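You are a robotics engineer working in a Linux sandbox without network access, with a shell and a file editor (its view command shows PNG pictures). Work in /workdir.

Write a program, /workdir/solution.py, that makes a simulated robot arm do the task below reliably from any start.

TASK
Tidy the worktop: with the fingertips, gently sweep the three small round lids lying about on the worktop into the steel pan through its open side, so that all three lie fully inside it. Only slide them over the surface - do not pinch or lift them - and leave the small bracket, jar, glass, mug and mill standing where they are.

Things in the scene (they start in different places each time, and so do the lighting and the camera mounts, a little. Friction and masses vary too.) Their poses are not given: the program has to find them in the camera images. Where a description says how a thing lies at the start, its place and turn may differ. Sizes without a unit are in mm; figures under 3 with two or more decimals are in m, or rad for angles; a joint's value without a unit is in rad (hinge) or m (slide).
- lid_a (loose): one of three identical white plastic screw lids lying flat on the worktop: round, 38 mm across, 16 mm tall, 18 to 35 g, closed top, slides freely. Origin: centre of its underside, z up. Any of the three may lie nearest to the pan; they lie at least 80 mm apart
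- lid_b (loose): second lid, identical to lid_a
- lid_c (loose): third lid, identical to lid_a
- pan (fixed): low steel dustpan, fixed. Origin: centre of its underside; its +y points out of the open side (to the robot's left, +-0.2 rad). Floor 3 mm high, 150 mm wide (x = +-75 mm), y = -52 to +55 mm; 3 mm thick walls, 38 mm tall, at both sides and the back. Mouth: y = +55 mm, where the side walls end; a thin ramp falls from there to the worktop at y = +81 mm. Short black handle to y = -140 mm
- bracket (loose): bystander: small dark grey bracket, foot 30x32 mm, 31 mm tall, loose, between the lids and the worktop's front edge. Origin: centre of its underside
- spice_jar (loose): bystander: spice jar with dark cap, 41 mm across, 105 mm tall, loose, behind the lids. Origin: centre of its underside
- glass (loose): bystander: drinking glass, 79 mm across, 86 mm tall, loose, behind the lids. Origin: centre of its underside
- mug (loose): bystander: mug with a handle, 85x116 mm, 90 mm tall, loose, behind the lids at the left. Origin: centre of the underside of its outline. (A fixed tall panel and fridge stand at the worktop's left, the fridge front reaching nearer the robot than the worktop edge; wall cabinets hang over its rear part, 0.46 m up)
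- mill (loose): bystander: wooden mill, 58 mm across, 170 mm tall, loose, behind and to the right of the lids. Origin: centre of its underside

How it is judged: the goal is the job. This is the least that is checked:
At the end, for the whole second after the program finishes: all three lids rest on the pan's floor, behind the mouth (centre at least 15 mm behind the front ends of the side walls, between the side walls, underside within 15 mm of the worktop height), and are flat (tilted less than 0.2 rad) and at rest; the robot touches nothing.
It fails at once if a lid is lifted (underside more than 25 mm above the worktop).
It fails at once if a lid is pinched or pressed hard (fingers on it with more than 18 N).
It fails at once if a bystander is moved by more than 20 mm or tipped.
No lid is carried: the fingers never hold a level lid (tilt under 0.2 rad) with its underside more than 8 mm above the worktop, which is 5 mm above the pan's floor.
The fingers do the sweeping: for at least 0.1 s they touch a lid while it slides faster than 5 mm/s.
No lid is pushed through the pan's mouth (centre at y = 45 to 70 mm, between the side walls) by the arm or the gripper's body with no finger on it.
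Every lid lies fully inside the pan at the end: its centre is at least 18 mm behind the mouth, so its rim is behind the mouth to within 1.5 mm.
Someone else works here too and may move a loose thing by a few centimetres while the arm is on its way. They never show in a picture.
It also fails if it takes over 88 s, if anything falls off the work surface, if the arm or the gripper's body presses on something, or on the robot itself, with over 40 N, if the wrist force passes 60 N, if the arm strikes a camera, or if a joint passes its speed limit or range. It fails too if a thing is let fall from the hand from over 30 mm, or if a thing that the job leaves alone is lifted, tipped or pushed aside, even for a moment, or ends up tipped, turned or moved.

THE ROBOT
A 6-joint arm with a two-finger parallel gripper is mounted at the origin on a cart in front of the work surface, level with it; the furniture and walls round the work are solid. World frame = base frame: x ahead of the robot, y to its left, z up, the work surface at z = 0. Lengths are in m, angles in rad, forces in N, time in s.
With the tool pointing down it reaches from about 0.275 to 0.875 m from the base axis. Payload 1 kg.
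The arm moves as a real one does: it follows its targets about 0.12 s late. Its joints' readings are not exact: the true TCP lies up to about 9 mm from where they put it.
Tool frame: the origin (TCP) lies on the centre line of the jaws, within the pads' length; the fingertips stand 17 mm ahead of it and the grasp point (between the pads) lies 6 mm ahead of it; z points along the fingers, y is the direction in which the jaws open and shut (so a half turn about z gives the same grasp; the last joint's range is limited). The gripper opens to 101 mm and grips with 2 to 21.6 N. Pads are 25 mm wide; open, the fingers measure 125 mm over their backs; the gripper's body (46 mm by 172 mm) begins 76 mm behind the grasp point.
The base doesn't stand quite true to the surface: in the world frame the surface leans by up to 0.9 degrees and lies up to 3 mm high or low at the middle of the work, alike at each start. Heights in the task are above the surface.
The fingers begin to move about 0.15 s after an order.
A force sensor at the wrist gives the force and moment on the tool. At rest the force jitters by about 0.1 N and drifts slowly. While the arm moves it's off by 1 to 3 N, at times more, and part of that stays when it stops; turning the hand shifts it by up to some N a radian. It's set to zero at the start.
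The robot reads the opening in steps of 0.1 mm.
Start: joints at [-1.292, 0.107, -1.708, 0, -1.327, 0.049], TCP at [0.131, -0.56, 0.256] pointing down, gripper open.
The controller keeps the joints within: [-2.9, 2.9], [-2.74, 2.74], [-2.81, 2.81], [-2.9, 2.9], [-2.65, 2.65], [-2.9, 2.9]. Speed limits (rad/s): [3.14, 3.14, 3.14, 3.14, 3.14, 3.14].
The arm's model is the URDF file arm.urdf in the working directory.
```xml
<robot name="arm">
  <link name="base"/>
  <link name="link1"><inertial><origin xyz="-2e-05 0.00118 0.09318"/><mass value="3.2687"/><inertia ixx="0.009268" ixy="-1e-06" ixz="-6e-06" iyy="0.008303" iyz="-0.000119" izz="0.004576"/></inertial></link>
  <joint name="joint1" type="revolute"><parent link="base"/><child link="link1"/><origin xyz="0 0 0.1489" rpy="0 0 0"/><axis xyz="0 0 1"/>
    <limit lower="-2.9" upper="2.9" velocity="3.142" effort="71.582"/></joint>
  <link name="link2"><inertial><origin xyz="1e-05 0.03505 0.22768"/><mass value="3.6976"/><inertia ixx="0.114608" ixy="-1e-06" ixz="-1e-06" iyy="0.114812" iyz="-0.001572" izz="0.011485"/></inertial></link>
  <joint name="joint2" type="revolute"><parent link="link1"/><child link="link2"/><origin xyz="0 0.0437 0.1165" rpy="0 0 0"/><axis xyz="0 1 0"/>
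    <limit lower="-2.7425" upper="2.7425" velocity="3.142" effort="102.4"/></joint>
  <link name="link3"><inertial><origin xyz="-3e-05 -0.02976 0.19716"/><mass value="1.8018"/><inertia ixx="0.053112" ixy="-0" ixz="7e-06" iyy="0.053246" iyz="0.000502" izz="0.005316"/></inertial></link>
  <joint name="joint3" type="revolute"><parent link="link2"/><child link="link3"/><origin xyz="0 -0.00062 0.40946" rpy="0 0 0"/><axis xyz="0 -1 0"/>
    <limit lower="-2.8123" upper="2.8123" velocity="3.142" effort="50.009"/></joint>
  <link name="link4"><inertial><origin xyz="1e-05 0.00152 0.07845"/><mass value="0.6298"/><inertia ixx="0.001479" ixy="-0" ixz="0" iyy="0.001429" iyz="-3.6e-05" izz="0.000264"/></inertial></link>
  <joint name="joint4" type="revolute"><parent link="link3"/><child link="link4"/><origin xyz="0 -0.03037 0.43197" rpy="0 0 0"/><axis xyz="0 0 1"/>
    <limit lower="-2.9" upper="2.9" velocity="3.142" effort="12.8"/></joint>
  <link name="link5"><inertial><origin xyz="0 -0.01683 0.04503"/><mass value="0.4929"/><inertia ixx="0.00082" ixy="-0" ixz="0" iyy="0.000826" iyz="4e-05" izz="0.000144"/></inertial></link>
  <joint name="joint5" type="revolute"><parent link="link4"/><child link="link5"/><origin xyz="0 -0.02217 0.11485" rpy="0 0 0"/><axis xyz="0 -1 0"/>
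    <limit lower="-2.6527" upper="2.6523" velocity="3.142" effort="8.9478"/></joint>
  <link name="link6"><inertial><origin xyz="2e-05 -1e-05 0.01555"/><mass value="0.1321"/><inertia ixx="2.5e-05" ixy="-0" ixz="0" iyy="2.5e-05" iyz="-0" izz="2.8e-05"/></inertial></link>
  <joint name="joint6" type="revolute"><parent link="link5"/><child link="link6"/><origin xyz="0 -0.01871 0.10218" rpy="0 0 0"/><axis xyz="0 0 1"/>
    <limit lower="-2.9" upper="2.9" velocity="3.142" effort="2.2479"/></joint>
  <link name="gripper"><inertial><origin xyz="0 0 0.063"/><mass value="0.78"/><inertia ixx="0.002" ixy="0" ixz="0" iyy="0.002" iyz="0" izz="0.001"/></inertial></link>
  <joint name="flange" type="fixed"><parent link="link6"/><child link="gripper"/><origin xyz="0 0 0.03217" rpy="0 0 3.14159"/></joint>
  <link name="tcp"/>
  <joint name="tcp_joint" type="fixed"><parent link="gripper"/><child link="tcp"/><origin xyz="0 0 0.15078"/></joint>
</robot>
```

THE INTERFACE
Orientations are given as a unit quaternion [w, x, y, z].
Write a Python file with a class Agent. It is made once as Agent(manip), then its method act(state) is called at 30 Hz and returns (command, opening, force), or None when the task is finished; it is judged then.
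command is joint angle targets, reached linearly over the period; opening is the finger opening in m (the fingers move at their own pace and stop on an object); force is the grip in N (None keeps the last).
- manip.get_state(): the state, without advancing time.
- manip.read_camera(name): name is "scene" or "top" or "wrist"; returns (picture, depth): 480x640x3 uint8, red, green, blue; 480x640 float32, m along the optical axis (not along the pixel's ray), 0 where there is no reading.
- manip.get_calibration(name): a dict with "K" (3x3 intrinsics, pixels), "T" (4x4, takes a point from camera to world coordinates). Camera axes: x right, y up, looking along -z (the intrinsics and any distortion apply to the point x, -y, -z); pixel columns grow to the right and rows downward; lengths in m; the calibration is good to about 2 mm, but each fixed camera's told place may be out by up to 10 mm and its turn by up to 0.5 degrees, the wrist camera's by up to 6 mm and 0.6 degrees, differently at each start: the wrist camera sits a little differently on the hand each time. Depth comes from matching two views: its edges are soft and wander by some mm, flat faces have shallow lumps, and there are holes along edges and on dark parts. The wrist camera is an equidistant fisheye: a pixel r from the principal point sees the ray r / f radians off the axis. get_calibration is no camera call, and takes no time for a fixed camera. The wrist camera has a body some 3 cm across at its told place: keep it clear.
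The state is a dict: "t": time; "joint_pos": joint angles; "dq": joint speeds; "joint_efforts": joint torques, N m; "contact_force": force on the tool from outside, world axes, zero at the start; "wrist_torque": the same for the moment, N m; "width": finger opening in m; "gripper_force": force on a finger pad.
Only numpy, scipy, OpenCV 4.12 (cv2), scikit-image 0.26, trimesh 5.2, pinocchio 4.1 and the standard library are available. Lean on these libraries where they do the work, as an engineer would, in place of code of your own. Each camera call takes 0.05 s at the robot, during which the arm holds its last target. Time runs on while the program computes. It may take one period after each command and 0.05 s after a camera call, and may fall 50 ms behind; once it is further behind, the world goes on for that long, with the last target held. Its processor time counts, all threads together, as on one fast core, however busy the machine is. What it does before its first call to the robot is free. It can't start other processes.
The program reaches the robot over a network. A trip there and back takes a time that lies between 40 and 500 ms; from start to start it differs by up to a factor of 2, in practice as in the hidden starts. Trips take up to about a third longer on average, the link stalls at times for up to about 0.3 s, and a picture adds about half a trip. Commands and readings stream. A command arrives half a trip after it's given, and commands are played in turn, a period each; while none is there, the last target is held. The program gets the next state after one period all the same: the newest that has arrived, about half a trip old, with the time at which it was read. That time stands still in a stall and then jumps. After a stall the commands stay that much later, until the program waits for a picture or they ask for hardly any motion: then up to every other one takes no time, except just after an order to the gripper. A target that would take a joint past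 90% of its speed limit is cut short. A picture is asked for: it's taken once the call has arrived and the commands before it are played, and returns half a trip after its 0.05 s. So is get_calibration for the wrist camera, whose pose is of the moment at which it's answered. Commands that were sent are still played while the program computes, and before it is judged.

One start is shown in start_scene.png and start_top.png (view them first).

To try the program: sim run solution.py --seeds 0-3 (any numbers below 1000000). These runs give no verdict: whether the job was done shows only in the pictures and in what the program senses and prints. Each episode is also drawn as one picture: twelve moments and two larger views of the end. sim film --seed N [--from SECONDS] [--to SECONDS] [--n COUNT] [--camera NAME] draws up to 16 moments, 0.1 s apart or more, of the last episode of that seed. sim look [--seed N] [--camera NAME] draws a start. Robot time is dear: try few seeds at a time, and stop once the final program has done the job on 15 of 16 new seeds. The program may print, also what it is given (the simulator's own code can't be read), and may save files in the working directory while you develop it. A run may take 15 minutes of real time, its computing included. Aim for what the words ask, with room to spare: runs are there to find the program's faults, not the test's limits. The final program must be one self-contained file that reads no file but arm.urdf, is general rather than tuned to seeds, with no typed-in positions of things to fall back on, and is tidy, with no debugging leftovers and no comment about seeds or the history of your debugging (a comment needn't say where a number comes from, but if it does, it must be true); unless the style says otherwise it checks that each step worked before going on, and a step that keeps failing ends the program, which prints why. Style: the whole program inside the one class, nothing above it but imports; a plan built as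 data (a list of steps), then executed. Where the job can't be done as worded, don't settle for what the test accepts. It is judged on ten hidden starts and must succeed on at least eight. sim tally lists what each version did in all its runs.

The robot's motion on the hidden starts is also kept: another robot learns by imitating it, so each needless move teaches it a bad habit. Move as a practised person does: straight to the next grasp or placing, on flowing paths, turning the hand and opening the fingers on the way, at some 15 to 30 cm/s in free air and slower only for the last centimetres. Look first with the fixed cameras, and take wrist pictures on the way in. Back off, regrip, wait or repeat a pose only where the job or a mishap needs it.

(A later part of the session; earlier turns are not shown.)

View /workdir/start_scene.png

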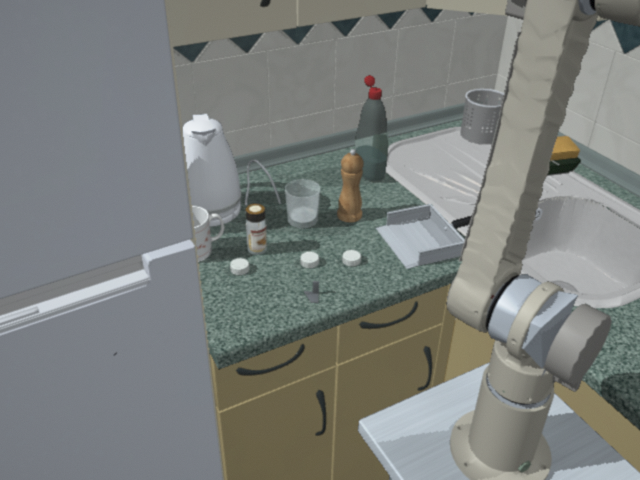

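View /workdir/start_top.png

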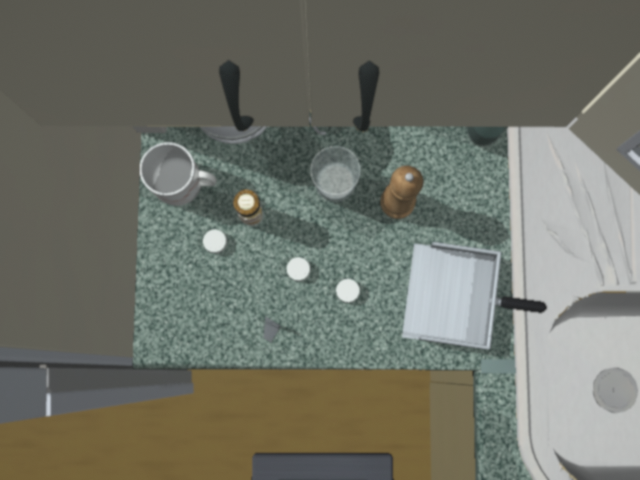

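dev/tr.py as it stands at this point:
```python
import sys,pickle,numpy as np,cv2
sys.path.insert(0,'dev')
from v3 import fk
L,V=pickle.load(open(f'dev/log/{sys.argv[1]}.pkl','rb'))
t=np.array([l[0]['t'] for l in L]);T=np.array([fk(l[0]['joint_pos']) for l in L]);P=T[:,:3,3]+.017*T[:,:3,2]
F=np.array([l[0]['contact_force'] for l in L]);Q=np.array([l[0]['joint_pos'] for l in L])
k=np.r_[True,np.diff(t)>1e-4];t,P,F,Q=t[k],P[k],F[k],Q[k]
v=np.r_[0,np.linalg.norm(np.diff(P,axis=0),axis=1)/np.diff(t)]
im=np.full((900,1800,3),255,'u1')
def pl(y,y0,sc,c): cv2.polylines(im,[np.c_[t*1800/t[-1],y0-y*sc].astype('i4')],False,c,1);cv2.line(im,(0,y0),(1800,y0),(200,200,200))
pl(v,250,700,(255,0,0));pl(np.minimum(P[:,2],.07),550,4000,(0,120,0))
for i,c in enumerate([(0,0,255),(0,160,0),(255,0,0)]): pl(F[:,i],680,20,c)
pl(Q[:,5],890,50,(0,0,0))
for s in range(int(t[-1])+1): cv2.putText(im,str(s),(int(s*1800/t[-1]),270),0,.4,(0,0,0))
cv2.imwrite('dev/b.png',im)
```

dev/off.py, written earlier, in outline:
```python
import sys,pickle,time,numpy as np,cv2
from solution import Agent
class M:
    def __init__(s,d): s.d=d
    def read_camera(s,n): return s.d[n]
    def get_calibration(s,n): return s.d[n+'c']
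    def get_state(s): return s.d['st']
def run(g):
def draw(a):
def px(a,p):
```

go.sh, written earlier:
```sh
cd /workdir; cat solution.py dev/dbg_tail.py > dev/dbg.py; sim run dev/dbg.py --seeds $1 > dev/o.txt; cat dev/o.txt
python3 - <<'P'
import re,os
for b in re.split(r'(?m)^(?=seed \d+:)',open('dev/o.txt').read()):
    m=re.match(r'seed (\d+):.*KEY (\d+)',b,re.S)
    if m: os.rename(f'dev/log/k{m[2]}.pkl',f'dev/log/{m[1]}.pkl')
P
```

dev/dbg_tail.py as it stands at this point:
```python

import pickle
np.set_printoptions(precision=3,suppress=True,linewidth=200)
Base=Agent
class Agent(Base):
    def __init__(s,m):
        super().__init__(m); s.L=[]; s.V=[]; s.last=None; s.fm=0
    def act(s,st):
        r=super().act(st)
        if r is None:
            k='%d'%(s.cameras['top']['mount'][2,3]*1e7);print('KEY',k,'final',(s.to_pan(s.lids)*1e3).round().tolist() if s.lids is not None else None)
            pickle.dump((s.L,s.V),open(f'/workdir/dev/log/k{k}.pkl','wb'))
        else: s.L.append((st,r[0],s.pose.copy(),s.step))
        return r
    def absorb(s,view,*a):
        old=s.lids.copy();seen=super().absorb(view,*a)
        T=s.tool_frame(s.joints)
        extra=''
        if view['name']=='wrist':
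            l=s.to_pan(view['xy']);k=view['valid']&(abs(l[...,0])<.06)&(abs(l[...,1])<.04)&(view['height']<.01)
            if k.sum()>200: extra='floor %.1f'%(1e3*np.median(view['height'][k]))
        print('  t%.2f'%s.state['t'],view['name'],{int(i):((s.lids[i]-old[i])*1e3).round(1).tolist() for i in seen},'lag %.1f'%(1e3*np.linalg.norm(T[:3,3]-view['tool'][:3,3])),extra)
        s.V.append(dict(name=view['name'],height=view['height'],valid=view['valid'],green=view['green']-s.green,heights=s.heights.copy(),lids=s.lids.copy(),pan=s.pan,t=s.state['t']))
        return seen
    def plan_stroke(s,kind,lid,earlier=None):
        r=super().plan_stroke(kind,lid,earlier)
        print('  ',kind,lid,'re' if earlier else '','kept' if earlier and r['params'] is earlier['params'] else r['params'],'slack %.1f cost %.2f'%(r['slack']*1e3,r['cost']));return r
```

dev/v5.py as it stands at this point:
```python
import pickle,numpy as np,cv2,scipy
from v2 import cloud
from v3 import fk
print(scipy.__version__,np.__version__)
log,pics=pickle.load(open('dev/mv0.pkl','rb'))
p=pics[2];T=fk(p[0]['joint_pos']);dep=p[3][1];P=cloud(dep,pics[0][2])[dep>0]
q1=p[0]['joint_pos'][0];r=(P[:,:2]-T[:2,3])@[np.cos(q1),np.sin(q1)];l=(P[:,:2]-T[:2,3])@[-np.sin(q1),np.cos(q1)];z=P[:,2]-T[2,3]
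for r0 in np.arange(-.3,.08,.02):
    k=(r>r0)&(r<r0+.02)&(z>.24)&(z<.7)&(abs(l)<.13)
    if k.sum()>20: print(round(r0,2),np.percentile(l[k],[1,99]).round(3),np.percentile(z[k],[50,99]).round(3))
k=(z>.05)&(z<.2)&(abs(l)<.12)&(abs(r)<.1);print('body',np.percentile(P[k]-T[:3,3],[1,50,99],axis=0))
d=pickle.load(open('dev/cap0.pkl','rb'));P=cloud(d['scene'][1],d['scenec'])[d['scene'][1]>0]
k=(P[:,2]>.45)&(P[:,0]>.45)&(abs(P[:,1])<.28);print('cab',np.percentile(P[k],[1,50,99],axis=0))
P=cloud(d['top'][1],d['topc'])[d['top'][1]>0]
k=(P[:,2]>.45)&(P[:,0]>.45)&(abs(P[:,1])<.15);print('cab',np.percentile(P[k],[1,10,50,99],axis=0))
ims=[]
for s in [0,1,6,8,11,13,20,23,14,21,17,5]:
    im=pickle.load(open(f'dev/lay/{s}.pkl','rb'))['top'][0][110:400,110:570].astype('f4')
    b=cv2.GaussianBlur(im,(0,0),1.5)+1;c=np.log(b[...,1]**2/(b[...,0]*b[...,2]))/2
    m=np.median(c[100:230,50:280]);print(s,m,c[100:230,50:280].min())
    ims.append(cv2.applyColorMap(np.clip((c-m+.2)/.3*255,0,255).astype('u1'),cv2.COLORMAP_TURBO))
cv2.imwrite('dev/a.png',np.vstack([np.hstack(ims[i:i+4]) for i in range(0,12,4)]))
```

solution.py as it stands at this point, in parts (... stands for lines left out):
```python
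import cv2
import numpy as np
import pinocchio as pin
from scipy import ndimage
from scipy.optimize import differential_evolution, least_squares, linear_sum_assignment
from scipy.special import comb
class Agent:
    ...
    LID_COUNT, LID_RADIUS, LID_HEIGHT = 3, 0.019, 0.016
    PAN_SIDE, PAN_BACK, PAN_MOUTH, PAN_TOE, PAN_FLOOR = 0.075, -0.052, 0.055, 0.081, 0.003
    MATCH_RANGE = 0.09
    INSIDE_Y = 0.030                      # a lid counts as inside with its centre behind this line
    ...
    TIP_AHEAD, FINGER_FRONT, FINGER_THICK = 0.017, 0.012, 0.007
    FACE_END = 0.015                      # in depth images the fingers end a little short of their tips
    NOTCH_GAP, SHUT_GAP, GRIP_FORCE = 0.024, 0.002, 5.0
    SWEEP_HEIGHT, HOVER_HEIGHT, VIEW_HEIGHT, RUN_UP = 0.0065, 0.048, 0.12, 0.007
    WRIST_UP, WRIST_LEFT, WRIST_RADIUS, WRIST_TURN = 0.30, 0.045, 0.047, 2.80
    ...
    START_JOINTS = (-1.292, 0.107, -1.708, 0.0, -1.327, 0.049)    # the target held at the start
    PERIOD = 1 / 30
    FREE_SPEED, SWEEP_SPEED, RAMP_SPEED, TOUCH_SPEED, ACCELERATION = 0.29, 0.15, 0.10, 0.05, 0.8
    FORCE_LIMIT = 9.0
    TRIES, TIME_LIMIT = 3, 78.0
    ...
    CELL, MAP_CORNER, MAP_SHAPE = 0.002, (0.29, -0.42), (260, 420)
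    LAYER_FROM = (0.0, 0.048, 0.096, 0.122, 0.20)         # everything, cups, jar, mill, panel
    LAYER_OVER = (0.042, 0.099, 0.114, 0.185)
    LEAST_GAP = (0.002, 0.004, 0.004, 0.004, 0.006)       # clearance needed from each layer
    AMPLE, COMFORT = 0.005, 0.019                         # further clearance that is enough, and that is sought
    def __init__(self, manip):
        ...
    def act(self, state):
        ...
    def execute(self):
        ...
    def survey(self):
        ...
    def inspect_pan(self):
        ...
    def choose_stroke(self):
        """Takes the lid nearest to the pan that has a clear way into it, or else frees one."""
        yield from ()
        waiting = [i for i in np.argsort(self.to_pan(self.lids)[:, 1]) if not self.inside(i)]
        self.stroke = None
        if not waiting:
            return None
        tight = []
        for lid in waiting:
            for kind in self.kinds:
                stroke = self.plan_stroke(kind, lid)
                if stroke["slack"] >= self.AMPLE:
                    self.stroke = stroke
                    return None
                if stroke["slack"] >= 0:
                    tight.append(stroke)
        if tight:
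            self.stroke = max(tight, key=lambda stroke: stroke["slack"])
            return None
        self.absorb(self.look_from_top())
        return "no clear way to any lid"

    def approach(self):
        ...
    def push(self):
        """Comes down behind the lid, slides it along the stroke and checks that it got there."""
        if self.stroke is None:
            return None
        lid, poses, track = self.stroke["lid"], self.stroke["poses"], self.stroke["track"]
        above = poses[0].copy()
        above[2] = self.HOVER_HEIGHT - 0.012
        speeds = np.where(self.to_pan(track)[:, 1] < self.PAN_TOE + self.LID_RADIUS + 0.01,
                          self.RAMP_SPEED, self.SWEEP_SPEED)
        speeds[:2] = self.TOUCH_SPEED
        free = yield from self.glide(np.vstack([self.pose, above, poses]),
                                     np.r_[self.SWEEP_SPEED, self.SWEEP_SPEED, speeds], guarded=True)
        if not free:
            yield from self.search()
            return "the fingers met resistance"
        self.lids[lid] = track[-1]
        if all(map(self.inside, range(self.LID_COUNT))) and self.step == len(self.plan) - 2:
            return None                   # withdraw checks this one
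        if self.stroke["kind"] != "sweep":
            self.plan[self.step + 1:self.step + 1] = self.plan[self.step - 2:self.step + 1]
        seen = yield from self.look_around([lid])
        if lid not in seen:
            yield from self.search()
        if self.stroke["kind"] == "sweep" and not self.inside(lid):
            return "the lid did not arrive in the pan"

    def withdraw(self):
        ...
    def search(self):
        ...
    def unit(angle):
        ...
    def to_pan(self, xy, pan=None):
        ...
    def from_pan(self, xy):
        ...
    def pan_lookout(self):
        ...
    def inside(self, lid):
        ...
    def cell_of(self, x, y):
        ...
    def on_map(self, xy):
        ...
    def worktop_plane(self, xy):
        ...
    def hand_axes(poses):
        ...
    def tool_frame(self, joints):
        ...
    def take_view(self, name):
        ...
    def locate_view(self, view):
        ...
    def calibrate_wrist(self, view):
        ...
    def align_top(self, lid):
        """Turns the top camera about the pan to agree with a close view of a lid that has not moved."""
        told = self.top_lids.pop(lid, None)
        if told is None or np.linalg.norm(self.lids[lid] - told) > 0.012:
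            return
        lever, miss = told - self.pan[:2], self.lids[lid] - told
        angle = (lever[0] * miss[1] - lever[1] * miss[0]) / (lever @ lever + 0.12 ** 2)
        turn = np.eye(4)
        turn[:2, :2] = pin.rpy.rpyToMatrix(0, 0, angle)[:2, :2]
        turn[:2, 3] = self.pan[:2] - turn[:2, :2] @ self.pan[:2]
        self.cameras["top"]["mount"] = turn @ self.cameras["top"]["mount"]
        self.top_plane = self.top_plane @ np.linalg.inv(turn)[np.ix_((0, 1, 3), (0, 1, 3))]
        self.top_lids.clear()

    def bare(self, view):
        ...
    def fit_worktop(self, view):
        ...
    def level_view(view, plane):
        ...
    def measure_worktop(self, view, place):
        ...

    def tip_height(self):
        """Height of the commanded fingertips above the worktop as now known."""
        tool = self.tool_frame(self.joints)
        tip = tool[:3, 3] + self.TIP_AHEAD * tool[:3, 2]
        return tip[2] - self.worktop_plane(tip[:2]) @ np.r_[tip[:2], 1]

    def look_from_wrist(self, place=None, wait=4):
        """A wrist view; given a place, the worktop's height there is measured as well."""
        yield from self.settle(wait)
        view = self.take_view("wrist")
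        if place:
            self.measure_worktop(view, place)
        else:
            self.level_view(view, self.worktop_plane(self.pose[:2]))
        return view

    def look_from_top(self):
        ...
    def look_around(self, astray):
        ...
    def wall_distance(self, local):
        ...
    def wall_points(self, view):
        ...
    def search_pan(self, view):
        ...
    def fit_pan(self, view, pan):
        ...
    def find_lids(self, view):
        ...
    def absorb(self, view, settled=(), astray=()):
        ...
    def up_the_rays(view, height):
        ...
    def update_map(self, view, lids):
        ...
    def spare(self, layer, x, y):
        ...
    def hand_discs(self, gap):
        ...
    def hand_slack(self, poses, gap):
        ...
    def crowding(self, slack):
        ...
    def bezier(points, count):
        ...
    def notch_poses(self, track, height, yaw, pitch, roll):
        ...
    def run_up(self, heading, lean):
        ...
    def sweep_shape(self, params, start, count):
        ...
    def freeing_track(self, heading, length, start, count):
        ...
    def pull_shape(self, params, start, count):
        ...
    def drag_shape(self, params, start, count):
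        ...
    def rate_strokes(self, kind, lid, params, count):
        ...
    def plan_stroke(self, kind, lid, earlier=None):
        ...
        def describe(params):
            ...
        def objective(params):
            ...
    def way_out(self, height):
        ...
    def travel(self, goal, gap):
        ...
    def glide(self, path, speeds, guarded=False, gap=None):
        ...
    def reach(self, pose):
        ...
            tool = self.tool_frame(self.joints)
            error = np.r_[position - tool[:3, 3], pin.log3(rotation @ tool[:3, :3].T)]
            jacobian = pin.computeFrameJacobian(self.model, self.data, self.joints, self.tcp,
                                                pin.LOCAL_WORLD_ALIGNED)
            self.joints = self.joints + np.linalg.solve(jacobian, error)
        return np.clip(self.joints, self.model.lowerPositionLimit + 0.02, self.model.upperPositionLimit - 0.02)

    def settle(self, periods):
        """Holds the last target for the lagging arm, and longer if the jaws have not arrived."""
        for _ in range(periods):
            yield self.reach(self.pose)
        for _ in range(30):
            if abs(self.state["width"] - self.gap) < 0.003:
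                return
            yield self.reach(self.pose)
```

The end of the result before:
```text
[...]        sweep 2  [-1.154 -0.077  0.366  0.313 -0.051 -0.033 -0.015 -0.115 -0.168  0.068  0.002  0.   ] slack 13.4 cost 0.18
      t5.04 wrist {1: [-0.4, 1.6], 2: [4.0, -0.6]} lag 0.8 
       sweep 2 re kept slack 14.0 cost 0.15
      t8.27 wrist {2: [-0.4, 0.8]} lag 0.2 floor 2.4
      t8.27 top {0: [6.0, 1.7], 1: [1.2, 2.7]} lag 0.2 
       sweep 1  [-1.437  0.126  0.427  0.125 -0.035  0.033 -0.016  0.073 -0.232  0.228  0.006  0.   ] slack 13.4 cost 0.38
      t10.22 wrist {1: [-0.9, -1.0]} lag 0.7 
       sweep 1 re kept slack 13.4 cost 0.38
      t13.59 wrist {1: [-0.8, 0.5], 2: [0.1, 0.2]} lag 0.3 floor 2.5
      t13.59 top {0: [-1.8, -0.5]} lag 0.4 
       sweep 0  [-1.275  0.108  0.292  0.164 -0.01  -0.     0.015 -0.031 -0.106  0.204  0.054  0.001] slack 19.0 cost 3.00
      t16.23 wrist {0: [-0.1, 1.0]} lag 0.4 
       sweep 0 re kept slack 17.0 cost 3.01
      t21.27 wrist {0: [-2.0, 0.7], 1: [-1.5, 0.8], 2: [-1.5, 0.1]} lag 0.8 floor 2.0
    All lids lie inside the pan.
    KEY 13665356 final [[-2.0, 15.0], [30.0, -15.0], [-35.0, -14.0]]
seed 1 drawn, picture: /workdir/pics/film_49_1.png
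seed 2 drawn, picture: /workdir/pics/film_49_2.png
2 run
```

```bash
cd /workdir; python3 - <<'E'
s=open('solution.py').read()
a='max(tight, key=lambda stroke: stroke["slack"])'
assert a in s
open('solution.py','w').write(s.replace(a,'min(tight, key=lambda stroke: stroke["cost"])'))
s=open('dev/dbg_tail.py').read()
s=s.replace("""        if r is None:
""","""        if r is None:
            s.bystanders()
""")
s+='''    def take_view(s,n):
        v=super().take_view(n)
        if s.last is None: s.last=v
        return v
    def bystanders(s):
        a=s.last;b=s.look_from_top();out=[]
        m=((~s.bare(a)|(a['height']>.02))&s.on_map(a['xy'])&(a['height']<.19)&(a['height']>-.01)&(a['xy'][...,1]>-.2)).astype('u1')
        m=cv2.morphologyEx(m,cv2.MORPH_OPEN,np.ones((3,3)))
        n,lab,st,c=cv2.connectedComponentsWithStats(m)
        for i in range(1,n):
            k=lab==i;xy=a['xy'][k].mean(0);h=np.percentile(a['height'][k],90)
            if st[i,4]<15 or st[i,4]>1500 or (h<.03 and st[i,4]>85) or xy[0]>.75 or xy[1]>.29: continue
            k=(cv2.dilate(k.astype('u1'),np.ones((5,5)))>0)&(cv2.erode(b['valid'].astype('u1'),np.ones((3,3)))>0)
            if k.sum()<30: out.append('hidden');continue
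            gy,gx=np.gradient((a['green']+b['green'])/2)
            d=np.linalg.lstsq(np.c_[gx[k],gy[k]],(a['green']-b['green'])[k],rcond=None)[0]
            out.append('h%d:%.1f'%(h*1e3,np.hypot(*d)*3.2))
        print('BYSTANDERS mm',out)
'''
open('dev/dbg_tail.py','w').write(s)
E
sim film --seed 1 --from 9.6 --to 13.2 --n 16 --camera wrist; python3 dev/tr.py 1; bash dev/go.sh 3-10 | grep -v -E '^      t|kept|drawn'
```

View /workdir/dev/b.png

```text
picture: /workdir/pics/part_0_1.png
seed 3: ran (24.87 s, 0.68 s of it while the program computed)
  peaks (forces smoothed over 0.04 s; joint_speed as a share of its limit): {'wrist_N': 1.0, 'joint_speed': 0.5}; upsets: ['lid_a was moved 25 mm at 4.3 s']
  printed:
       sweep 1  [-2.652 -0.047  0.13   0.374  0.102 -0.034 -0.016  0.003 -0.025 -0.132  0.005  0.   ] slack 13.0 cost 0.46
       sweep 2  [-1.988  0.058  0.293  0.257  0.012  0.034 -0.015  0.352  0.134 -0.063  0.008  0.111] slack 11.8 cost 1.22
       sweep 0  [-1.387  0.034  0.146  0.259 -0.017 -0.001  0.014 -0.084 -0.032  0.002  0.167  0.001] slack 16.2 cost 3.31
    All lids lie inside the pan.
    BYSTANDERS mm ['h73:0.0', 'h105:0.0', 'h157:0.2', 'h59:0.0', 'h5:0.0']
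    KEY 13605270 final [[-1.0, 15.0], [-34.0, -15.0], [33.0, -14.0]]
seed 4: ran (24.9 s, 0.68 s of it while the program computed)
  peaks (forces smoothed over 0.04 s; joint_speed as a share of its limit): {'wrist_N': 2.48, 'joint_speed': 0.28}
  printed:
       sweep 2  [-2.338  0.026  0.258  0.237  0.047 -0.033 -0.016  0.322  0.027 -0.203  0.012  0.102] slack 11.8 cost 0.81
       sweep 1  [-2.195  0.126  0.411  0.175  0.133  0.034 -0.016 -0.016 -0.226  0.181  0.009  0.002] slack 12.8 cost 1.38
       sweep 0  [-1.733  0.097  0.259  0.362 -0.006 -0.     0.012  0.005  0.062 -0.052  0.074  0.078] slack 17.0 cost 3.03
    All lids lie inside the pan.
    BYSTANDERS mm ['h64:0.0', 'h104:0.1', 'h73:0.0', 'h158:0.2', 'h8:0.0']
    KEY 13279212 final [[0.0, 12.0], [34.0, -15.0], [-33.0, -15.0]]
seed 5: ran (22.32 s, 0.67 s of it while the program computed)
  peaks (forces smoothed over 0.04 s; joint_speed as a share of its limit): {'wrist_N': 1.15, 'joint_speed': 0.42}
  printed:
       sweep 2  [-1.885 -0.048  0.159  0.251  0.019 -0.034 -0.014  0.127 -0.042 -0.052  0.009  0.086] slack 14.5 cost 0.14
       sweep 0  [-1.434  0.091  0.168  0.144 -0.006  0.023 -0.015  0.145 -0.261  0.321  0.     0.   ] slack 13.4 cost 0.68
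       sweep 1  [-2.349  0.109  0.236  0.221  0.037 -0.006  0.016 -0.142 -0.02   0.066  0.25   0.   ] slack 12.0 cost 3.84
    All lids lie inside the pan.
    BYSTANDERS mm ['h157:0.1', 'h76:0.0', 'h65:0.0', 'h106:0.1', 'h8:0.0']
    KEY 13592442 final [[23.0, -15.0], [-7.0, 16.0], [-35.0, -14.0]]
seed 6: ran (23.83 s, 0.87 s of it while the program computed)
  peaks (forces smoothed over 0.04 s; joint_speed as a share of its limit): {'wrist_N': 2.87, 'joint_speed': 0.36}
  printed:
       sweep 2  [-2.354  0.065  0.305  0.313  0.074  0.031 -0.016  0.134  0.013 -0.164  0.071  0.039] slack 11.3 cost 0.28
       sweep 0  [-2.013 -0.106  0.289  0.321  0.005 -0.033 -0.016  0.059  0.056 -0.105  0.003  0.001] slack 13.4 cost 0.38
       sweep 1  [-2.03   0.044  0.188  0.396 -0.044 -0.002  0.015 -0.18  -0.021 -0.056  0.278  0.047] slack 7.0 cost 4.11
    All lids lie inside the pan.
    BYSTANDERS mm ['h64:0.0', 'h159:0.1', 'h72:0.1', 'h105:0.0', 'h7:0.0']
    KEY 13631030 final [[-35.0, -14.0], [-3.0, 17.0], [29.0, -14.0]]
seed 7: ran (22.32 s, 0.65 s of it while the program computed)
  peaks (forces smoothed over 0.04 s; joint_speed as a share of its limit): {'wrist_N': 3.03, 'joint_speed': 0.39}
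  printed:
       sweep 0  [-1.214  0.096  0.494  0.114 -0.039  0.034 -0.016 -0.064 -0.295  0.296  0.002  0.   ] slack 13.0 cost 0.04
       sweep 2  [-1.719 -0.026  0.309  0.208  0.023 -0.034 -0.016 -0.145  0.399 -0.147  0.002  0.085] slack 12.2 cost 0.63
       sweep 1  [-1.458  0.034  0.384  0.322  0.01  -0.001  0.014 -0.101 -0.014  0.056  0.001  0.   ] slack 27.0 cost 2.52
    All lids lie inside the pan.
    BYSTANDERS mm ['h158:0.0', 'h106:0.0', 'h65:0.0', 'h73:0.0', 'h9:0.0']
    KEY 13307745 final [[33.0, -14.0], [-1.0, 16.0], [-35.0, -14.0]]
seed 8: ran (22.93 s, 0.78 s of it while the program computed)
  peaks (forces smoothed over 0.04 s; joint_speed as a share of its limit): {'wrist_N': 2.59, 'joint_speed': 0.25}; upsets: ['lid_a was moved 16 mm at 3.8 s']
  printed:
       sweep 2  [-2.052  0.045  0.313  0.185  0.051  0.033 -0.016  0.412 -0.016 -0.101  0.008  0.079] slack 10.2 cost 0.45
       sweep 1  [-1.789 -0.033  0.192  0.347 -0.013 -0.034 -0.015  0.096  0.221 -0.16   0.001  0.003] slack 14.3 cost 0.47
       sweep 0  [-1.529 -0.045  0.26   0.212 -0.002 -0.     0.014 -0.112  0.153 -0.094  0.076  0.002] slack 19.0 cost 2.87
    All lids lie inside the pan.
    BYSTANDERS mm ['h65:0.1', 'h76:0.0', 'h158:0.0', 'h103:0.0', 'h11:0.0']
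    KEY 13549996 final [[-2.0, 15.0], [-35.0, -13.0], [31.0, -15.0]]
seed 9: ran (21.62 s, 0.98 s of it while the program computed)
  peaks (forces smoothed over 0.04 s; joint_speed as a share of its limit): {'wrist_N': 2.29, 'joint_speed': 0.3}; upsets: ['lid_a was moved 22 mm at 2.4 s']
  printed:
       sweep 2  [-1.125  0.068  0.467  0.137  0.028  0.034 -0.016 -0.306  0.183  0.021  0.     0.002] slack 6.6 cost 0.24
       sweep 1  [-1.544 -0.051  0.369  0.301  0.003 -0.034 -0.015 -0.051  0.101 -0.076  0.001  0.   ] slack 13.8 cost 0.24
       sweep 0  [-1.924 -0.102  0.202  0.27  -0.022  0.     0.013 -0.126  0.128 -0.131  0.007  0.001] slack 16.6 cost 2.48
    All lids lie inside the pan.
    BYSTANDERS mm ['h66:0.1', 'h106:0.0', 'h74:0.0', 'h157:0.0', 'h9:0.1']
    KEY 13590536 final [[-0.0, 14.0], [-34.0, -14.0], [33.0, -15.0]]
seed 10: ran (23.34 s, 0.68 s of it while the program computed)
  peaks (forces smoothed over 0.04 s; joint_speed as a share of its limit): {'wrist_N': 3.46, 'joint_speed': 0.25}
  printed:
       sweep 2  [-1.412 -0.022  0.413  0.379  0.012 -0.034 -0.016 -0.19  -0.025  0.006  0.001  0.001] slack 13.0 cost -0.12
       sweep 0  [-1.48   0.133  0.359  0.123 -0.023  0.033 -0.016  0.078 -0.138  0.148  0.002  0.001] slack 12.9 cost 0.67
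       sweep 1  [-1.993  0.063  0.331  0.257  0.007  0.     0.013  0.117 -0.221 -0.013  0.154  0.056] slack 15.8 cost 3.38
    All lids lie inside the pan.
    BYSTANDERS mm ['h157:0.0', 'h75:0.0', 'h63:0.1', 'h105:0.0', 'h7:0.1']
    KEY 13643648 final [[34.0, -15.0], [1.0, 13.0], [-33.0, -15.0]]
8 run
```

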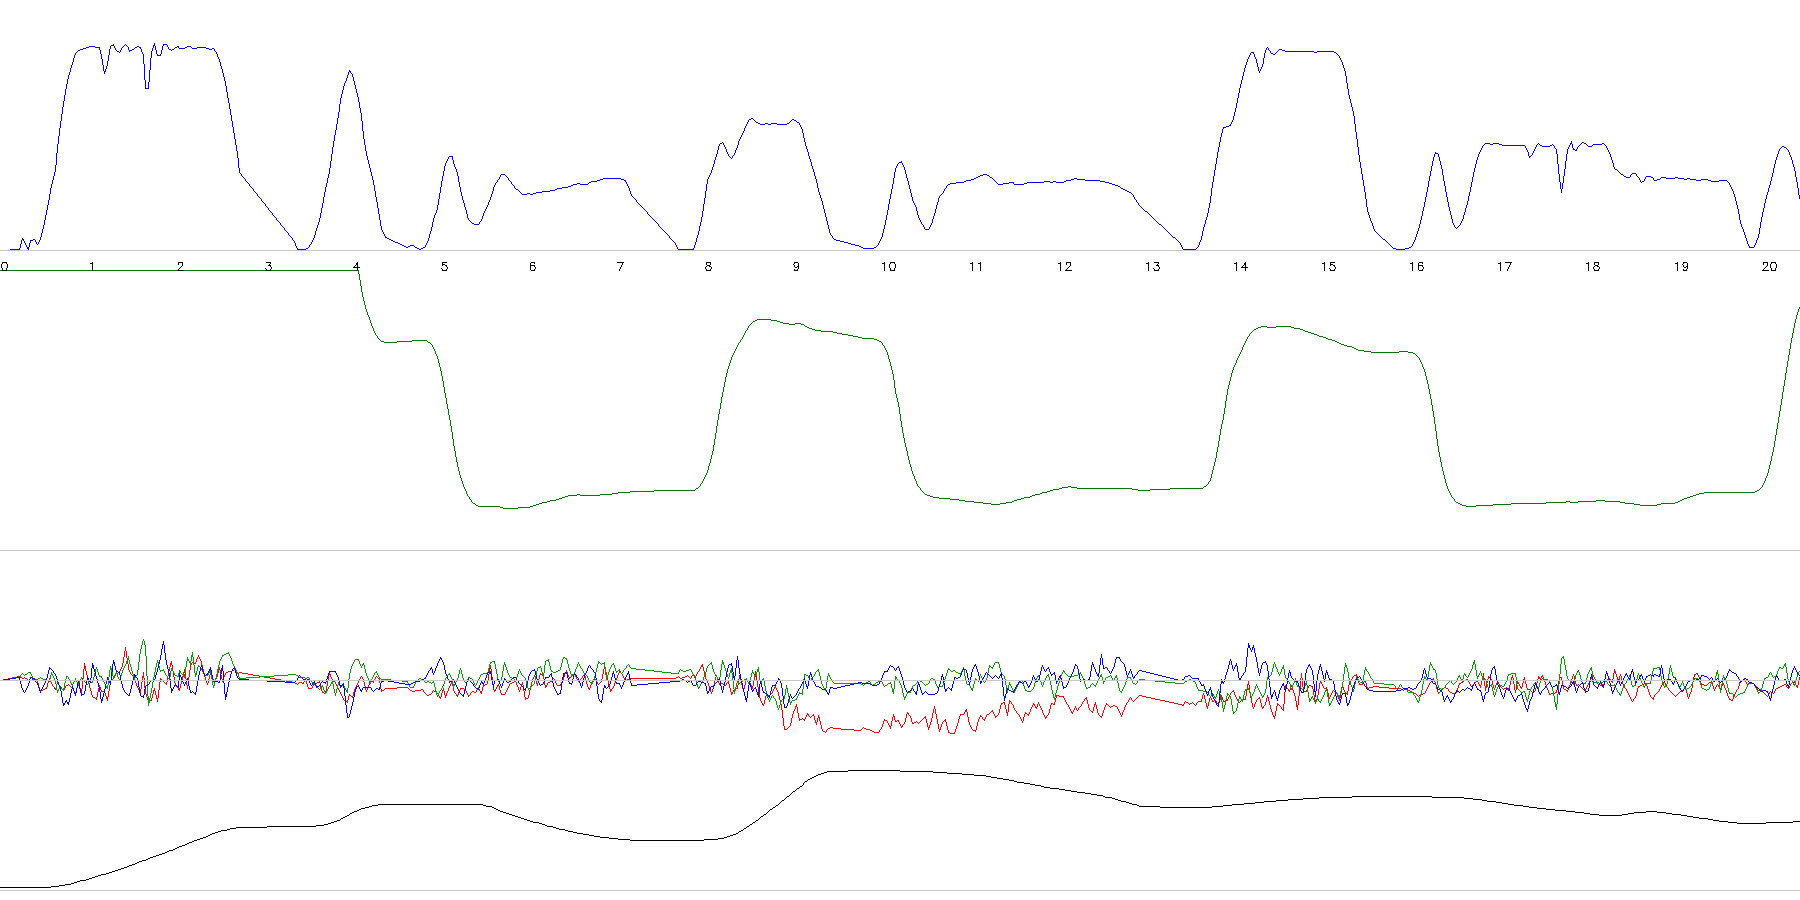

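View /workdir/pics/part_0_1.png

```bash
cd /workdir; sed -n 1,215p solution.py
```

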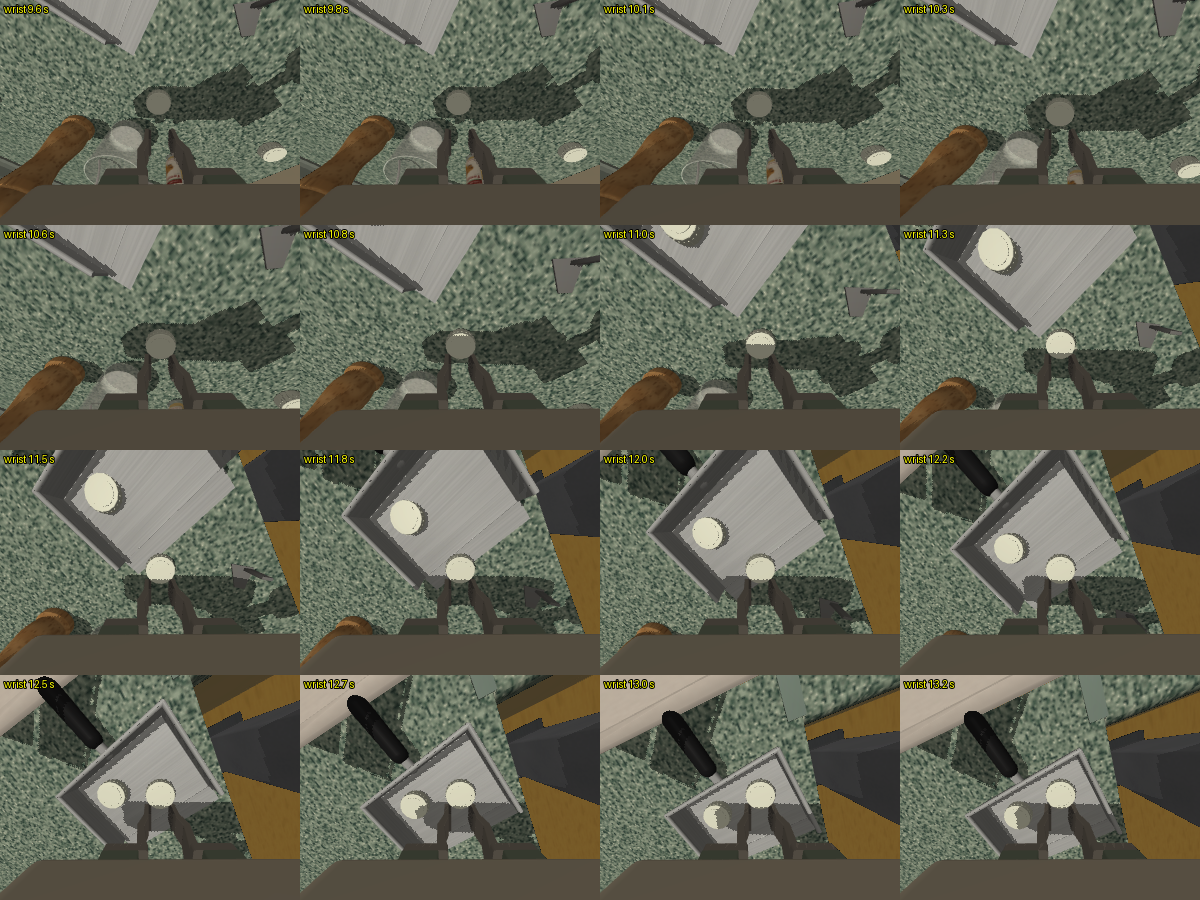

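```text
import cv2
import numpy as np
import pinocchio as pin
from scipy import ndimage
from scipy.optimize import differential_evolution, least_squares, linear_sum_assignment
from scipy.special import comb


class Agent:
    """Sweeps three lids into a dustpan with the fingertips.

    The jaws stay narrower than a lid, so the front edges of the two fingers form a notch
    that steers a lid without gripping it. Each stroke is a curve fitted round the things on
    the worktop. The top camera gives the layout; the wrist camera, which sees the fingertips
    too, gives the exact places and heights.

    A hand pose is (x, y, height of the fingertips above the worktop, yaw, pitch, roll). Yaw is
    the way the notch faces; pitch leans the hand forward and roll leans it to its right.
    """

    # Lids and pan; points of the pan are in its own frame.
    LID_COUNT, LID_RADIUS, LID_HEIGHT = 3, 0.019, 0.016
    PAN_SIDE, PAN_BACK, PAN_MOUTH, PAN_TOE, PAN_FLOOR = 0.075, -0.052, 0.055, 0.081, 0.003
    MATCH_RANGE = 0.09
    INSIDE_Y = 0.030                      # a lid counts as inside with its centre behind this line

    # Hand.
    TIP_AHEAD, FINGER_FRONT, FINGER_THICK = 0.017, 0.012, 0.007
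    FACE_END = 0.015                      # in depth images the fingers end a little short of their tips
    NOTCH_GAP, SHUT_GAP, GRIP_FORCE = 0.024, 0.002, 5.0
    SWEEP_HEIGHT, HOVER_HEIGHT, VIEW_HEIGHT, RUN_UP = 0.0065, 0.048, 0.12, 0.007
    WRIST_UP, WRIST_LEFT, WRIST_RADIUS, WRIST_TURN = 0.30, 0.045, 0.047, 2.80

    # Motion.
    START_JOINTS = (-1.292, 0.107, -1.708, 0.0, -1.327, 0.049)    # the target held at the start
    PERIOD = 1 / 30
    FREE_SPEED, SWEEP_SPEED, RAMP_SPEED, TOUCH_SPEED, ACCELERATION = 0.29, 0.15, 0.10, 0.05, 0.8
    FORCE_LIMIT = 9.0
    TRIES, TIME_LIMIT = 3, 78.0

    # Height map of the reach in front of the robot. Layer k holds all that is taller than
    # LAYER_FROM[k]; a part of the hand higher than LAYER_OVER[k] need only mind the next layer.
    CELL, MAP_CORNER, MAP_SHAPE = 0.002, (0.29, -0.42), (260, 420)
    LAYER_FROM = (0.0, 0.048, 0.096, 0.122, 0.20)         # everything, cups, jar, mill, panel
    LAYER_OVER = (0.042, 0.099, 0.114, 0.185)
    LEAST_GAP = (0.002, 0.004, 0.004, 0.004, 0.006)       # clearance needed from each layer
    AMPLE, COMFORT = 0.005, 0.019                         # further clearance that is enough, and that is sought

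    def __init__(self, manip):
        cv2.setNumThreads(1)
        self.manip = manip
        self.model = pin.buildModelFromUrdf("arm.urdf")
        self.data = self.model.createData()
        self.tcp = self.model.getFrameId("tcp")
        self.cells = self.MAP_CORNER + self.CELL * np.moveaxis(np.indices(self.MAP_SHAPE), 0, -1)
        self.cells = self.cells.astype(np.float32)
        self.rng = np.random.default_rng(0)

        # Kinds of stroke: shape, jaw opening and the bounds of the shape's parameters.
        crab = (-0.42, 0.42)
        self.kinds = {
            "sweep": (self.sweep_shape, self.NOTCH_GAP,
                      [(-3.2, -0.3), (-0.5, 0.5), (0.08, 0.5), (0.1, 0.5), (-0.4, 0.4), (-0.034, 0.034),
                       (-0.016, 0.016), crab, crab, crab, (0, 0.28), (0, 0.12)]),
            "pull": (self.pull_shape, self.NOTCH_GAP, [(-3.5, -2.0), (0.03, 0.1), (0, 0.45), crab]),
            "drag": (self.drag_shape, self.SHUT_GAP, [(-4.0, -2.3), (0.03, 0.09), (0.1, 0.5)])}
        self.discs = {gap: self.hand_discs(gap) for gap in (self.NOTCH_GAP, self.SHUT_GAP)}

        self.cameras = {}                 # name -> intrinsics, pixel rays and mount
        self.heights = None               # height map without the lids and the pan
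        self.distances = None             # distance to each layer of the map
        self.pan_cells = None             # the map's cells in the pan's frame
        self.top_lids = {}                # where the top camera last saw each lid
        self.planes = {}                  # place -> (where, worktop plane measured there)
        self.lids = self.pan = self.top_plane = self.top_view = self.green = self.stroke = None
        self.state = None
        self.joints = np.array(self.START_JOINTS)
        tool = self.tool_frame(self.joints)
        self.pose = np.r_[tool[:3, 3] + self.TIP_AHEAD * tool[:3, 2], np.arctan2(tool[1, 0], tool[0, 0]), 0, 0]
        self.gap = self.NOTCH_GAP

        # Each step is (action, how many steps to go back if it fails).
        one_lid = [(self.choose_stroke, 0), (self.approach, 1), (self.push, 2)]
        self.plan = [(self.survey, 0), (self.inspect_pan, 0),
                     *one_lid * self.LID_COUNT, (self.withdraw, 3)]
        self.step = 0
        self.commands = self.execute()

    def act(self, state):
        self.state = state
        joints = next(self.commands, None)
        return None if joints is None else (joints, self.gap, self.GRIP_FORCE)

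    def execute(self):
        """Runs the plan. An action yields joint targets and returns why it failed, if it did."""
        failures = {}
        while self.step < len(self.plan):
            action, back = self.plan[self.step]
            if failures.get(self.step, 0) >= self.TRIES or self.state["t"] > self.TIME_LIMIT:
                why = "time is up" if self.state["t"] > self.TIME_LIMIT else "it keeps failing"
                print(f"Stopped at {action.__name__}: {why}.")
                yield from self.glide(self.way_out(self.HOVER_HEIGHT), self.SWEEP_SPEED)
                return
            trouble = yield from action()
            if trouble is None:
                self.step += 1
                continue
            print(f"{action.__name__}: {trouble}")
            failures[self.step] = failures.get(self.step, 0) + 1
            if failures[self.step] < self.TRIES:
                self.step -= back
        print("All lids lie inside the pan.")

    # ------------------------------------------------------------------ steps

    def survey(self):
        """Finds the worktop, the pan and the lids with the top camera."""
        yield from ()
        view = self.take_view("top")
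        level = self.on_map(view["xy"]) & (np.abs(view["z"]) < 0.03)
        self.green = np.median(view["green"][level])
        self.top_plane = self.fit_worktop(view)
        self.level_view(view, self.top_plane)
        self.top_view = view
        self.pan = self.fit_pan(view, self.search_pan(view))
        if self.pan is None:
            return "the pan is not to be seen"
        self.lids = self.find_lids(view)
        if len(self.lids) != self.LID_COUNT:
            return f"{len(self.lids)} lids seen"

    def inspect_pan(self):
        """On the way in, measures fingertips, worktop and pan and ties the top camera to them."""
        yield from self.glide([self.pose, self.pan_lookout()], self.FREE_SPEED)
        overview = self.look_from_top()
        yield from self.settle(0)
        view = self.take_view("wrist")
        if not self.calibrate_wrist(view):
            return "the fingertips are not to be seen"
        self.measure_worktop(view, "pan")
        pan = self.fit_pan(view, self.pan)
        if pan is None:
            return "the pan is not where the top camera saw it"
        shift, self.pan = pan[:2] - self.pan[:2], pan
        self.cameras["top"]["mount"][:2, 3] += shift
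        self.top_plane[2] -= self.top_plane[:2] @ shift
        for earlier in (self.top_view, overview):
            earlier["xy"] += shift
            self.level_view(earlier, self.top_plane)
        self.lids += shift
        self.top_lids = dict(enumerate(self.lids.copy()))
        self.heights = np.zeros(self.MAP_SHAPE, np.float32)
        self.pan_cells = self.to_pan(self.cells).astype(np.float32)
        self.update_map(self.top_view, self.lids)
        self.absorb(overview)
        self.absorb(view)

    def choose_stroke(self):
        """Takes the lid nearest to the pan that has a clear way into it, or else frees one."""
        yield from ()
        waiting = [i for i in np.argsort(self.to_pan(self.lids)[:, 1]) if not self.inside(i)]
        self.stroke = None
        if not waiting:
            return None
        tight = []
        for lid in waiting:
            for kind in self.kinds:
                stroke = self.plan_stroke(kind, lid)
                if stroke["slack"] >= self.AMPLE:
                    self.stroke = stroke
                    return None
                if stroke["slack"] >= 0:
                    tight.append(stroke)
        if tight:
            self.stroke = min(tight, key=lambda stroke: stroke["cost"])
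            return None
        self.absorb(self.look_from_top())
        return "no clear way to any lid"

    def approach(self):
        """Goes to just above the start of the stroke and checks it against a close view."""
        if self.stroke is None:
            return None
        lid = self.stroke["lid"]
        for _ in range(self.TRIES):
            hover = self.stroke["poses"][0].copy()
            hover[2] = self.HOVER_HEIGHT
            yield from self.travel(hover, self.stroke["gap"])
            view = yield from self.look_from_wrist("lid")
            if lid not in self.absorb(view):
                yield from self.search()
                return "the lid is not where it was"
            self.align_top(lid)
            self.stroke = self.plan_stroke(self.stroke["kind"], lid, self.stroke)
            if self.stroke["slack"] < 0:
                return "the way is no longer clear"
            offset = self.stroke["poses"][0] - hover
            if np.linalg.norm(offset[:2]) < 0.045 and abs(offset[3]) < 0.6:
                return None
        return "the lid does not stay in place"

    def push(self):
        """Comes down behind the lid, slides it along the stroke and checks that it got there."""
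        if self.stroke is None:
            return None
        lid, poses, track = self.stroke["lid"], self.stroke["poses"], self.stroke["track"]
        above = poses[0].copy()
        above[2] = self.HOVER_HEIGHT - 0.012
        speeds = np.where(self.to_pan(track)[:, 1] < self.PAN_TOE + self.LID_RADIUS + 0.01,
                          self.RAMP_SPEED, self.SWEEP_SPEED)
        speeds[:2] = self.TOUCH_SPEED
        free = yield from self.glide(np.vstack([self.pose, above, poses]),
                                     np.r_[self.SWEEP_SPEED, self.SWEEP_SPEED, speeds], guarded=True)
        if not free:
            yield from self.search()
```

```bash
cd /workdir; python3 - <<'E'
s=open('solution.py').read()
def rep(a,b):
    global s
    assert s.count(a)==1,a
    s=s.replace(a,b)
def between(a,b,new):
    global s
    i=s.index(a);j=s.index(b,i);s=s[:i]+new+s[j:]
rep('''        yield from self.settle(0)
        view = self.take_view("wrist")
''','''        view = yield from self.steady_wrist_view(0)
''')
rep('''        yield from self.settle(wait)
        view = self.take_view("wrist")
''','''        view = yield from self.steady_wrist_view(wait)
''')
rep('''    def look_from_wrist(''','''    def steady_wrist_view(self, wait):
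        """Holds still for some periods and takes a wrist view, again if arm or jaws had not arrived."""
        for _ in range(self.TRIES):
            for _ in range(wait):
                yield self.reach(self.pose)
            view = self.take_view("wrist")
            lag = np.linalg.norm(view["tool"][:3, 3] - self.tool_frame(self.joints)[:3, 3])
            if lag < 0.003 and abs(self.state["width"] - self.gap) < 0.003:
                break
            wait = 6
        return view

    def look_from_wrist(''')
s=s[:s.index('\n    def settle(')]
rep('np.linalg.norm(offset[:2]) < 0.045','np.linalg.norm(offset[:2]) < 0.015')
rep('''        turn = np.eye(4)
        turn[:2, :2] = pin.rpy.rpyToMatrix(0, 0, angle)[:2, :2]''','''        turn = np.eye(4)
        turn[:3, :3] = pin.rpy.rpyToMatrix(0, 0, np.clip(angle, -0.02, 0.02))''')
rep('''        if lid not in seen:
            yield from self.search()
''','''        if lid not in seen and lid not in (yield from self.search()):
            return "the lid is not to be seen"
''')
rep('''    MATCH_RANGE = 0.09
''','''    MATCH_RANGE = 0.09                    # how far from its last known place a lid is looked for
''')
rep('''        # Kinds of stroke: shape, jaw opening and the bounds of the shape's parameters.
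''','''        # Kinds of stroke: shape, jaw opening and the bounds of the shape's parameters. Crab is the
        # angle between the way the notch faces and the way the lid goes.
''')
open('solution.py','w').write(s)
E
cat > dev/marg.py <<'E'
import sys;sys.path.insert(0,'dev');sys.path.insert(0,'.')
from off import *
import solution
orig=cv2.minMaxLoc
for s in range(24):
    d=pickle.load(open(f'dev/lay/{s}.pkl','rb'));a=Agent(M(d));a.state=d['st'];run(a.survey());v=a.top_view
    B=[]
    def f(x): r=orig(x);B.append(round(r[1],2));return r
    cv2.minMaxLoc=f;a.find_lids(v);cv2.minMaxLoc=orig
    print(s,B,np.array([[np.median(k[np.linalg.norm(v['xy']-l,axis=-1)<.011]) for l in a.lids] for k in (v['green']-a.green,v['height'])]).ravel())
E
python3 dev/marg.py
cat > dev/fault_tail.py <<'E'

Dbg=Agent
class Agent(Dbg):
    n=0
    def plan_stroke(s,kind,lid,earlier=None):
        r=super().plan_stroke(kind,lid,earlier)
        if earlier:
            s.n+=1
            if s.n==1: r['poses'][:,0]-=.0145*np.linspace(1,1,61);r['poses'][:,0]-=.012*np.r_[0,np.ones(60)]*np.linspace(1,0,61);print('INJECT miss')
        return r
    def choose_stroke(s):
        if s.n==2 and not hasattr(s,'done'):
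            s.done=1;i=[i for i in np.argsort(s.to_pan(s.lids)[:,1]) if not s.inside(i)][0];s.lids[i]+=(0,-.035);print('INJECT shift')
        return (yield from super().choose_stroke())
E
cat solution.py dev/dbg_tail.py dev/fault_tail.py > dev/fault.py; sim run dev/fault.py --seeds 14-15
```

```text
0 [0.92, 0.91, 0.89, 0.24] [-0.095 -0.096 -0.096  0.016  0.015  0.014]
1 [0.85, 0.85, 0.84, 0.16] [-0.084 -0.08  -0.084  0.016  0.017  0.016]
2 [0.99, 0.98, 0.9, 0.14] [-0.104 -0.102 -0.101  0.014  0.016  0.015]
3 [0.95, 0.87, 0.87, 0.23] [-0.091 -0.091 -0.091  0.017  0.017  0.016]
4 [0.98, 0.95, 0.92, 0.12] [-0.108 -0.108 -0.109  0.017  0.017  0.017]
5 [0.96, 0.93, 0.9, 0.15] [-0.11  -0.109 -0.11   0.018  0.016  0.016]
6 [0.97, 0.92, 0.9, 0.13] [-0.1   -0.101 -0.1    0.017  0.017  0.017]
7 [0.92, 0.89, 0.87, 0.3] [-0.106 -0.106 -0.106  0.014  0.015  0.015]
8 [0.97, 0.9, 0.84, 0.16] [-0.114 -0.115 -0.115  0.018  0.016  0.015]
9 [0.97, 0.96, 0.88, 0.23] [-0.107 -0.108 -0.108  0.015  0.016  0.017]
10 [0.94, 0.92, 0.71, 0.17] [-0.106 -0.108 -0.103  0.016  0.016  0.014]
11 [0.98, 0.95, 0.93, 0.15] [-0.088 -0.09  -0.088  0.016  0.016  0.015]
12 [0.97, 0.96, 0.93, 0.14] [-0.106 -0.107 -0.106  0.016  0.016  0.016]
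13 [0.96, 0.95, 0.92, 0.19] [-0.106 -0.097 -0.102  0.016  0.016  0.015]
14 [0.97, 0.92, 0.9, 0.13] [-0.098 -0.098 -0.097  0.017  0.015  0.017]
15 [0.94, 0.91, 0.83, 0.13] [-0.103 -0.104 -0.104  0.016  0.017  0.016]
16 [0.97, 0.96, 0.89, 0.19] [-0.11  -0.11  -0.11   0.018  0.017  0.016]
17 [0.74, 0.68, 0.58, 0.15] [-0.064 -0.064 -0.06   0.017  0.018  0.017]
18 [0.98, 0.95, 0.86, 0.2] [-0.094 -0.093 -0.092  0.016  0.016  0.017]
19 [0.97, 0.95, 0.94, 0.16] [-0.104 -0.104 -0.103  0.018  0.017  0.016]
20 [0.84, 0.82, 0.81, 0.09] [-0.06  -0.059 -0.059  0.018  0.016  0.017]
21 [0.98, 0.97, 0.78, 0.21] [-0.102 -0.102 -0.101  0.017  0.017  0.016]
22 [0.95, 0.95, 0.94, 0.15] [-0.105 -0.105 -0.106  0.017  0.016  0.017]
23 [0.97, 0.94, 0.77, 0.14] [-0.088 -0.092 -0.089  0.015  0.017  0.018]
seed 14: ran (28.87 s, 0.93 s of it while the program computed)
  peaks (forces smoothed over 0.04 s; joint_speed as a share of its limit): {'wrist_N': 1.43, 'joint_speed': 0.52}
  printed:
      t3.21 top {1: [0.4, 0.6], 2: [0.4, 0.9]} lag 0.7 
      t3.21 wrist {0: [4.2, -3.4]} lag 0.3 floor 3.0
       sweep 0  [-1.52   0.037  0.175  0.144  0.018  0.034 -0.015  0.104 -0.009  0.024  0.     0.   ] slack 14.2 cost -0.26
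      t4.92 wrist {0: [0.3, 2.8]} lag 0.5 floor 3.0
       sweep 0 re kept slack 14.2 cost -0.23
    INJECT miss
      t8.04 wrist {} lag 0.3 floor 1.8
      t8.04 top {0: [3.2, 111.0], 1: [4.7, -1.6], 2: [6.9, 0.1]} lag 0.3 
    push: the lid did not arrive in the pan
       sweep 0  [-2.235 -0.118  0.491  0.235 -0.011 -0.033 -0.016  0.077  0.297 -0.403  0.111  0.001] slack 13.0 cost -0.21
      t9.87 wrist {0: [0.8, -1.6]} lag 0.7 floor 3.0
       sweep 0 re kept slack 13.0 cost -0.22
      t12.77 wrist {0: [-0.0, 0.5]} lag 0.2 floor 2.3
      t12.77 top {1: [1.9, 0.0], 2: [2.5, 0.0]} lag 0.6 
    INJECT shift
       sweep 1  [-1.67  -0.039  0.391  0.405 -0.019  0.032 -0.016  0.296  0.006  0.016  0.008  0.005] slack 10.6 cost 0.66
      t14.99 wrist {1: [0.3, 37.6]} lag 0.3 
       sweep 1 re [-1.666  0.062  0.469  0.297 -0.019  0.034 -0.016  0.394  0.126 -0.06   0.001  0.012] slack 5.0 cost 1.19
      t16.06 wrist {1: [-0.1, 1.3]} lag 0.1 
       sweep 1 re kept slack 5.0 cost 1.20
      t20.02 wrist {0: [0.7, 0.5], 1: [0.0, 0.9]} lag 0.4 floor 1.7
      t20.02 top {2: [-0.0, 0.4]} lag 0.4 
       sweep 2  [-1.312 -0.013  0.187  0.326 -0.016  0.001  0.013 -0.189  0.199 -0.026  0.001  0.001] slack 19.2 cost 2.46
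      t22.55 wrist {2: [-1.9, 2.6]} lag 0.6 
       sweep 2 re kept slack 18.0 cost 2.48
      t27.22 wrist {0: [-0.9, 0.6], 1: [-0.8, 0.1], 2: [-0.4, 1.2]} lag 0.7 floor 2.0
    All lids lie inside the pan.
    BYSTANDERS mm ['h158:0.0', 'h64:0.1', 'h71:0.0', 'h106:0.1', 'h8:0.6']
    KEY 13332731 final [[-33.0, -14.0], [33.0, -15.0], [1.0, 15.0]]
seed 15: ran (29.18 s, 0.77 s of it while the program computed)
  peaks (forces smoothed over 0.04 s; joint_speed as a share of its limit): {'wrist_N': 1.56, 'joint_speed': 0.55}
  printed:
      t2.98 top {0: [1.0, -0.2], 1: [-0.7, -0.2]} lag 1.3 
      t2.98 wrist {2: [4.1, -5.0]} lag 0.4 floor 3.0
       sweep 2  [-1.992  0.026  0.338  0.31  -0.006  0.033 -0.015  0.202 -0.053 -0.004  0.001  0.108] slack 13.6 cost 0.42
      t4.57 wrist {2: [1.4, 2.2]} lag 0.2 
       sweep 2 re kept slack 13.6 cost 0.44
    INJECT miss
      t7.98 wrist {} lag 0.2 floor 3.7
      t7.98 top {0: [8.5, -0.8], 1: [6.0, -1.4], 2: [41.1, 116.2]} lag 0.3 
    push: the lid did not arrive in the pan
       sweep 2  [-2.924 -0.07   0.236  0.468 -0.041 -0.034 -0.016  0.012 -0.027 -0.231  0.219  0.001] slack 9.0 cost 0.27
      t10.09 wrist {1: [0.1, -3.6], 2: [0.3, -4.1]} lag 0.4 floor 3.0
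       sweep 2 re kept slack 7.0 cost 0.35
      t13.66 wrist {2: [0.9, 0.6]} lag 1.0 floor 3.2
      t13.66 top {0: [4.5, -0.4], 1: [2.2, 3.9]} lag 2.2 
    INJECT shift
       sweep 1  [-1.755  0.043  0.108  0.34   0.025  0.032 -0.015  0.096 -0.105  0.051  0.001  0.   ] slack 13.6 cost 0.29
      t15.73 wrist {1: [-3.2, 33.8]} lag 0.4 
       sweep 1 re kept slack 13.6 cost 0.50
      t16.66 wrist {1: [-0.2, 0.4]} lag 0.2 
       sweep 1 re kept slack 13.6 cost 0.51
      t20.15 wrist {1: [-0.3, 0.5], 2: [-1.3, 0.8]} lag 0.2 floor 3.6
      t20.15 top {0: [-3.6, 0.9]} lag 0.3 
       sweep 0  [-1.697  0.044  0.236  0.414 -0.006 -0.001  0.014 -0.072  0.033 -0.033  0.117  0.065] slack 22.6 cost 3.19
      t22.75 wrist {0: [-4.5, -1.6]} lag 0.7 
       sweep 0 re kept slack 21.0 cost 3.19
      t27.64 wrist {0: [-0.7, 1.5], 1: [0.4, 1.1], 2: [0.3, 0.1]} lag 0.4 floor 3.1
    All lids lie inside the pan.
    BYSTANDERS mm ['h64:0.1', 'h157:0.2', 'h106:0.0', 'h6:0.0']
    KEY 13335034 final [[-2.0, 16.0], [32.0, -14.0], [-34.0, -14.0]]
seed 14 drawn, picture: /workdir/pics/film_59_14.png
seed 15 drawn, picture: /workdir/pics/film_59_15.png
2 run
```

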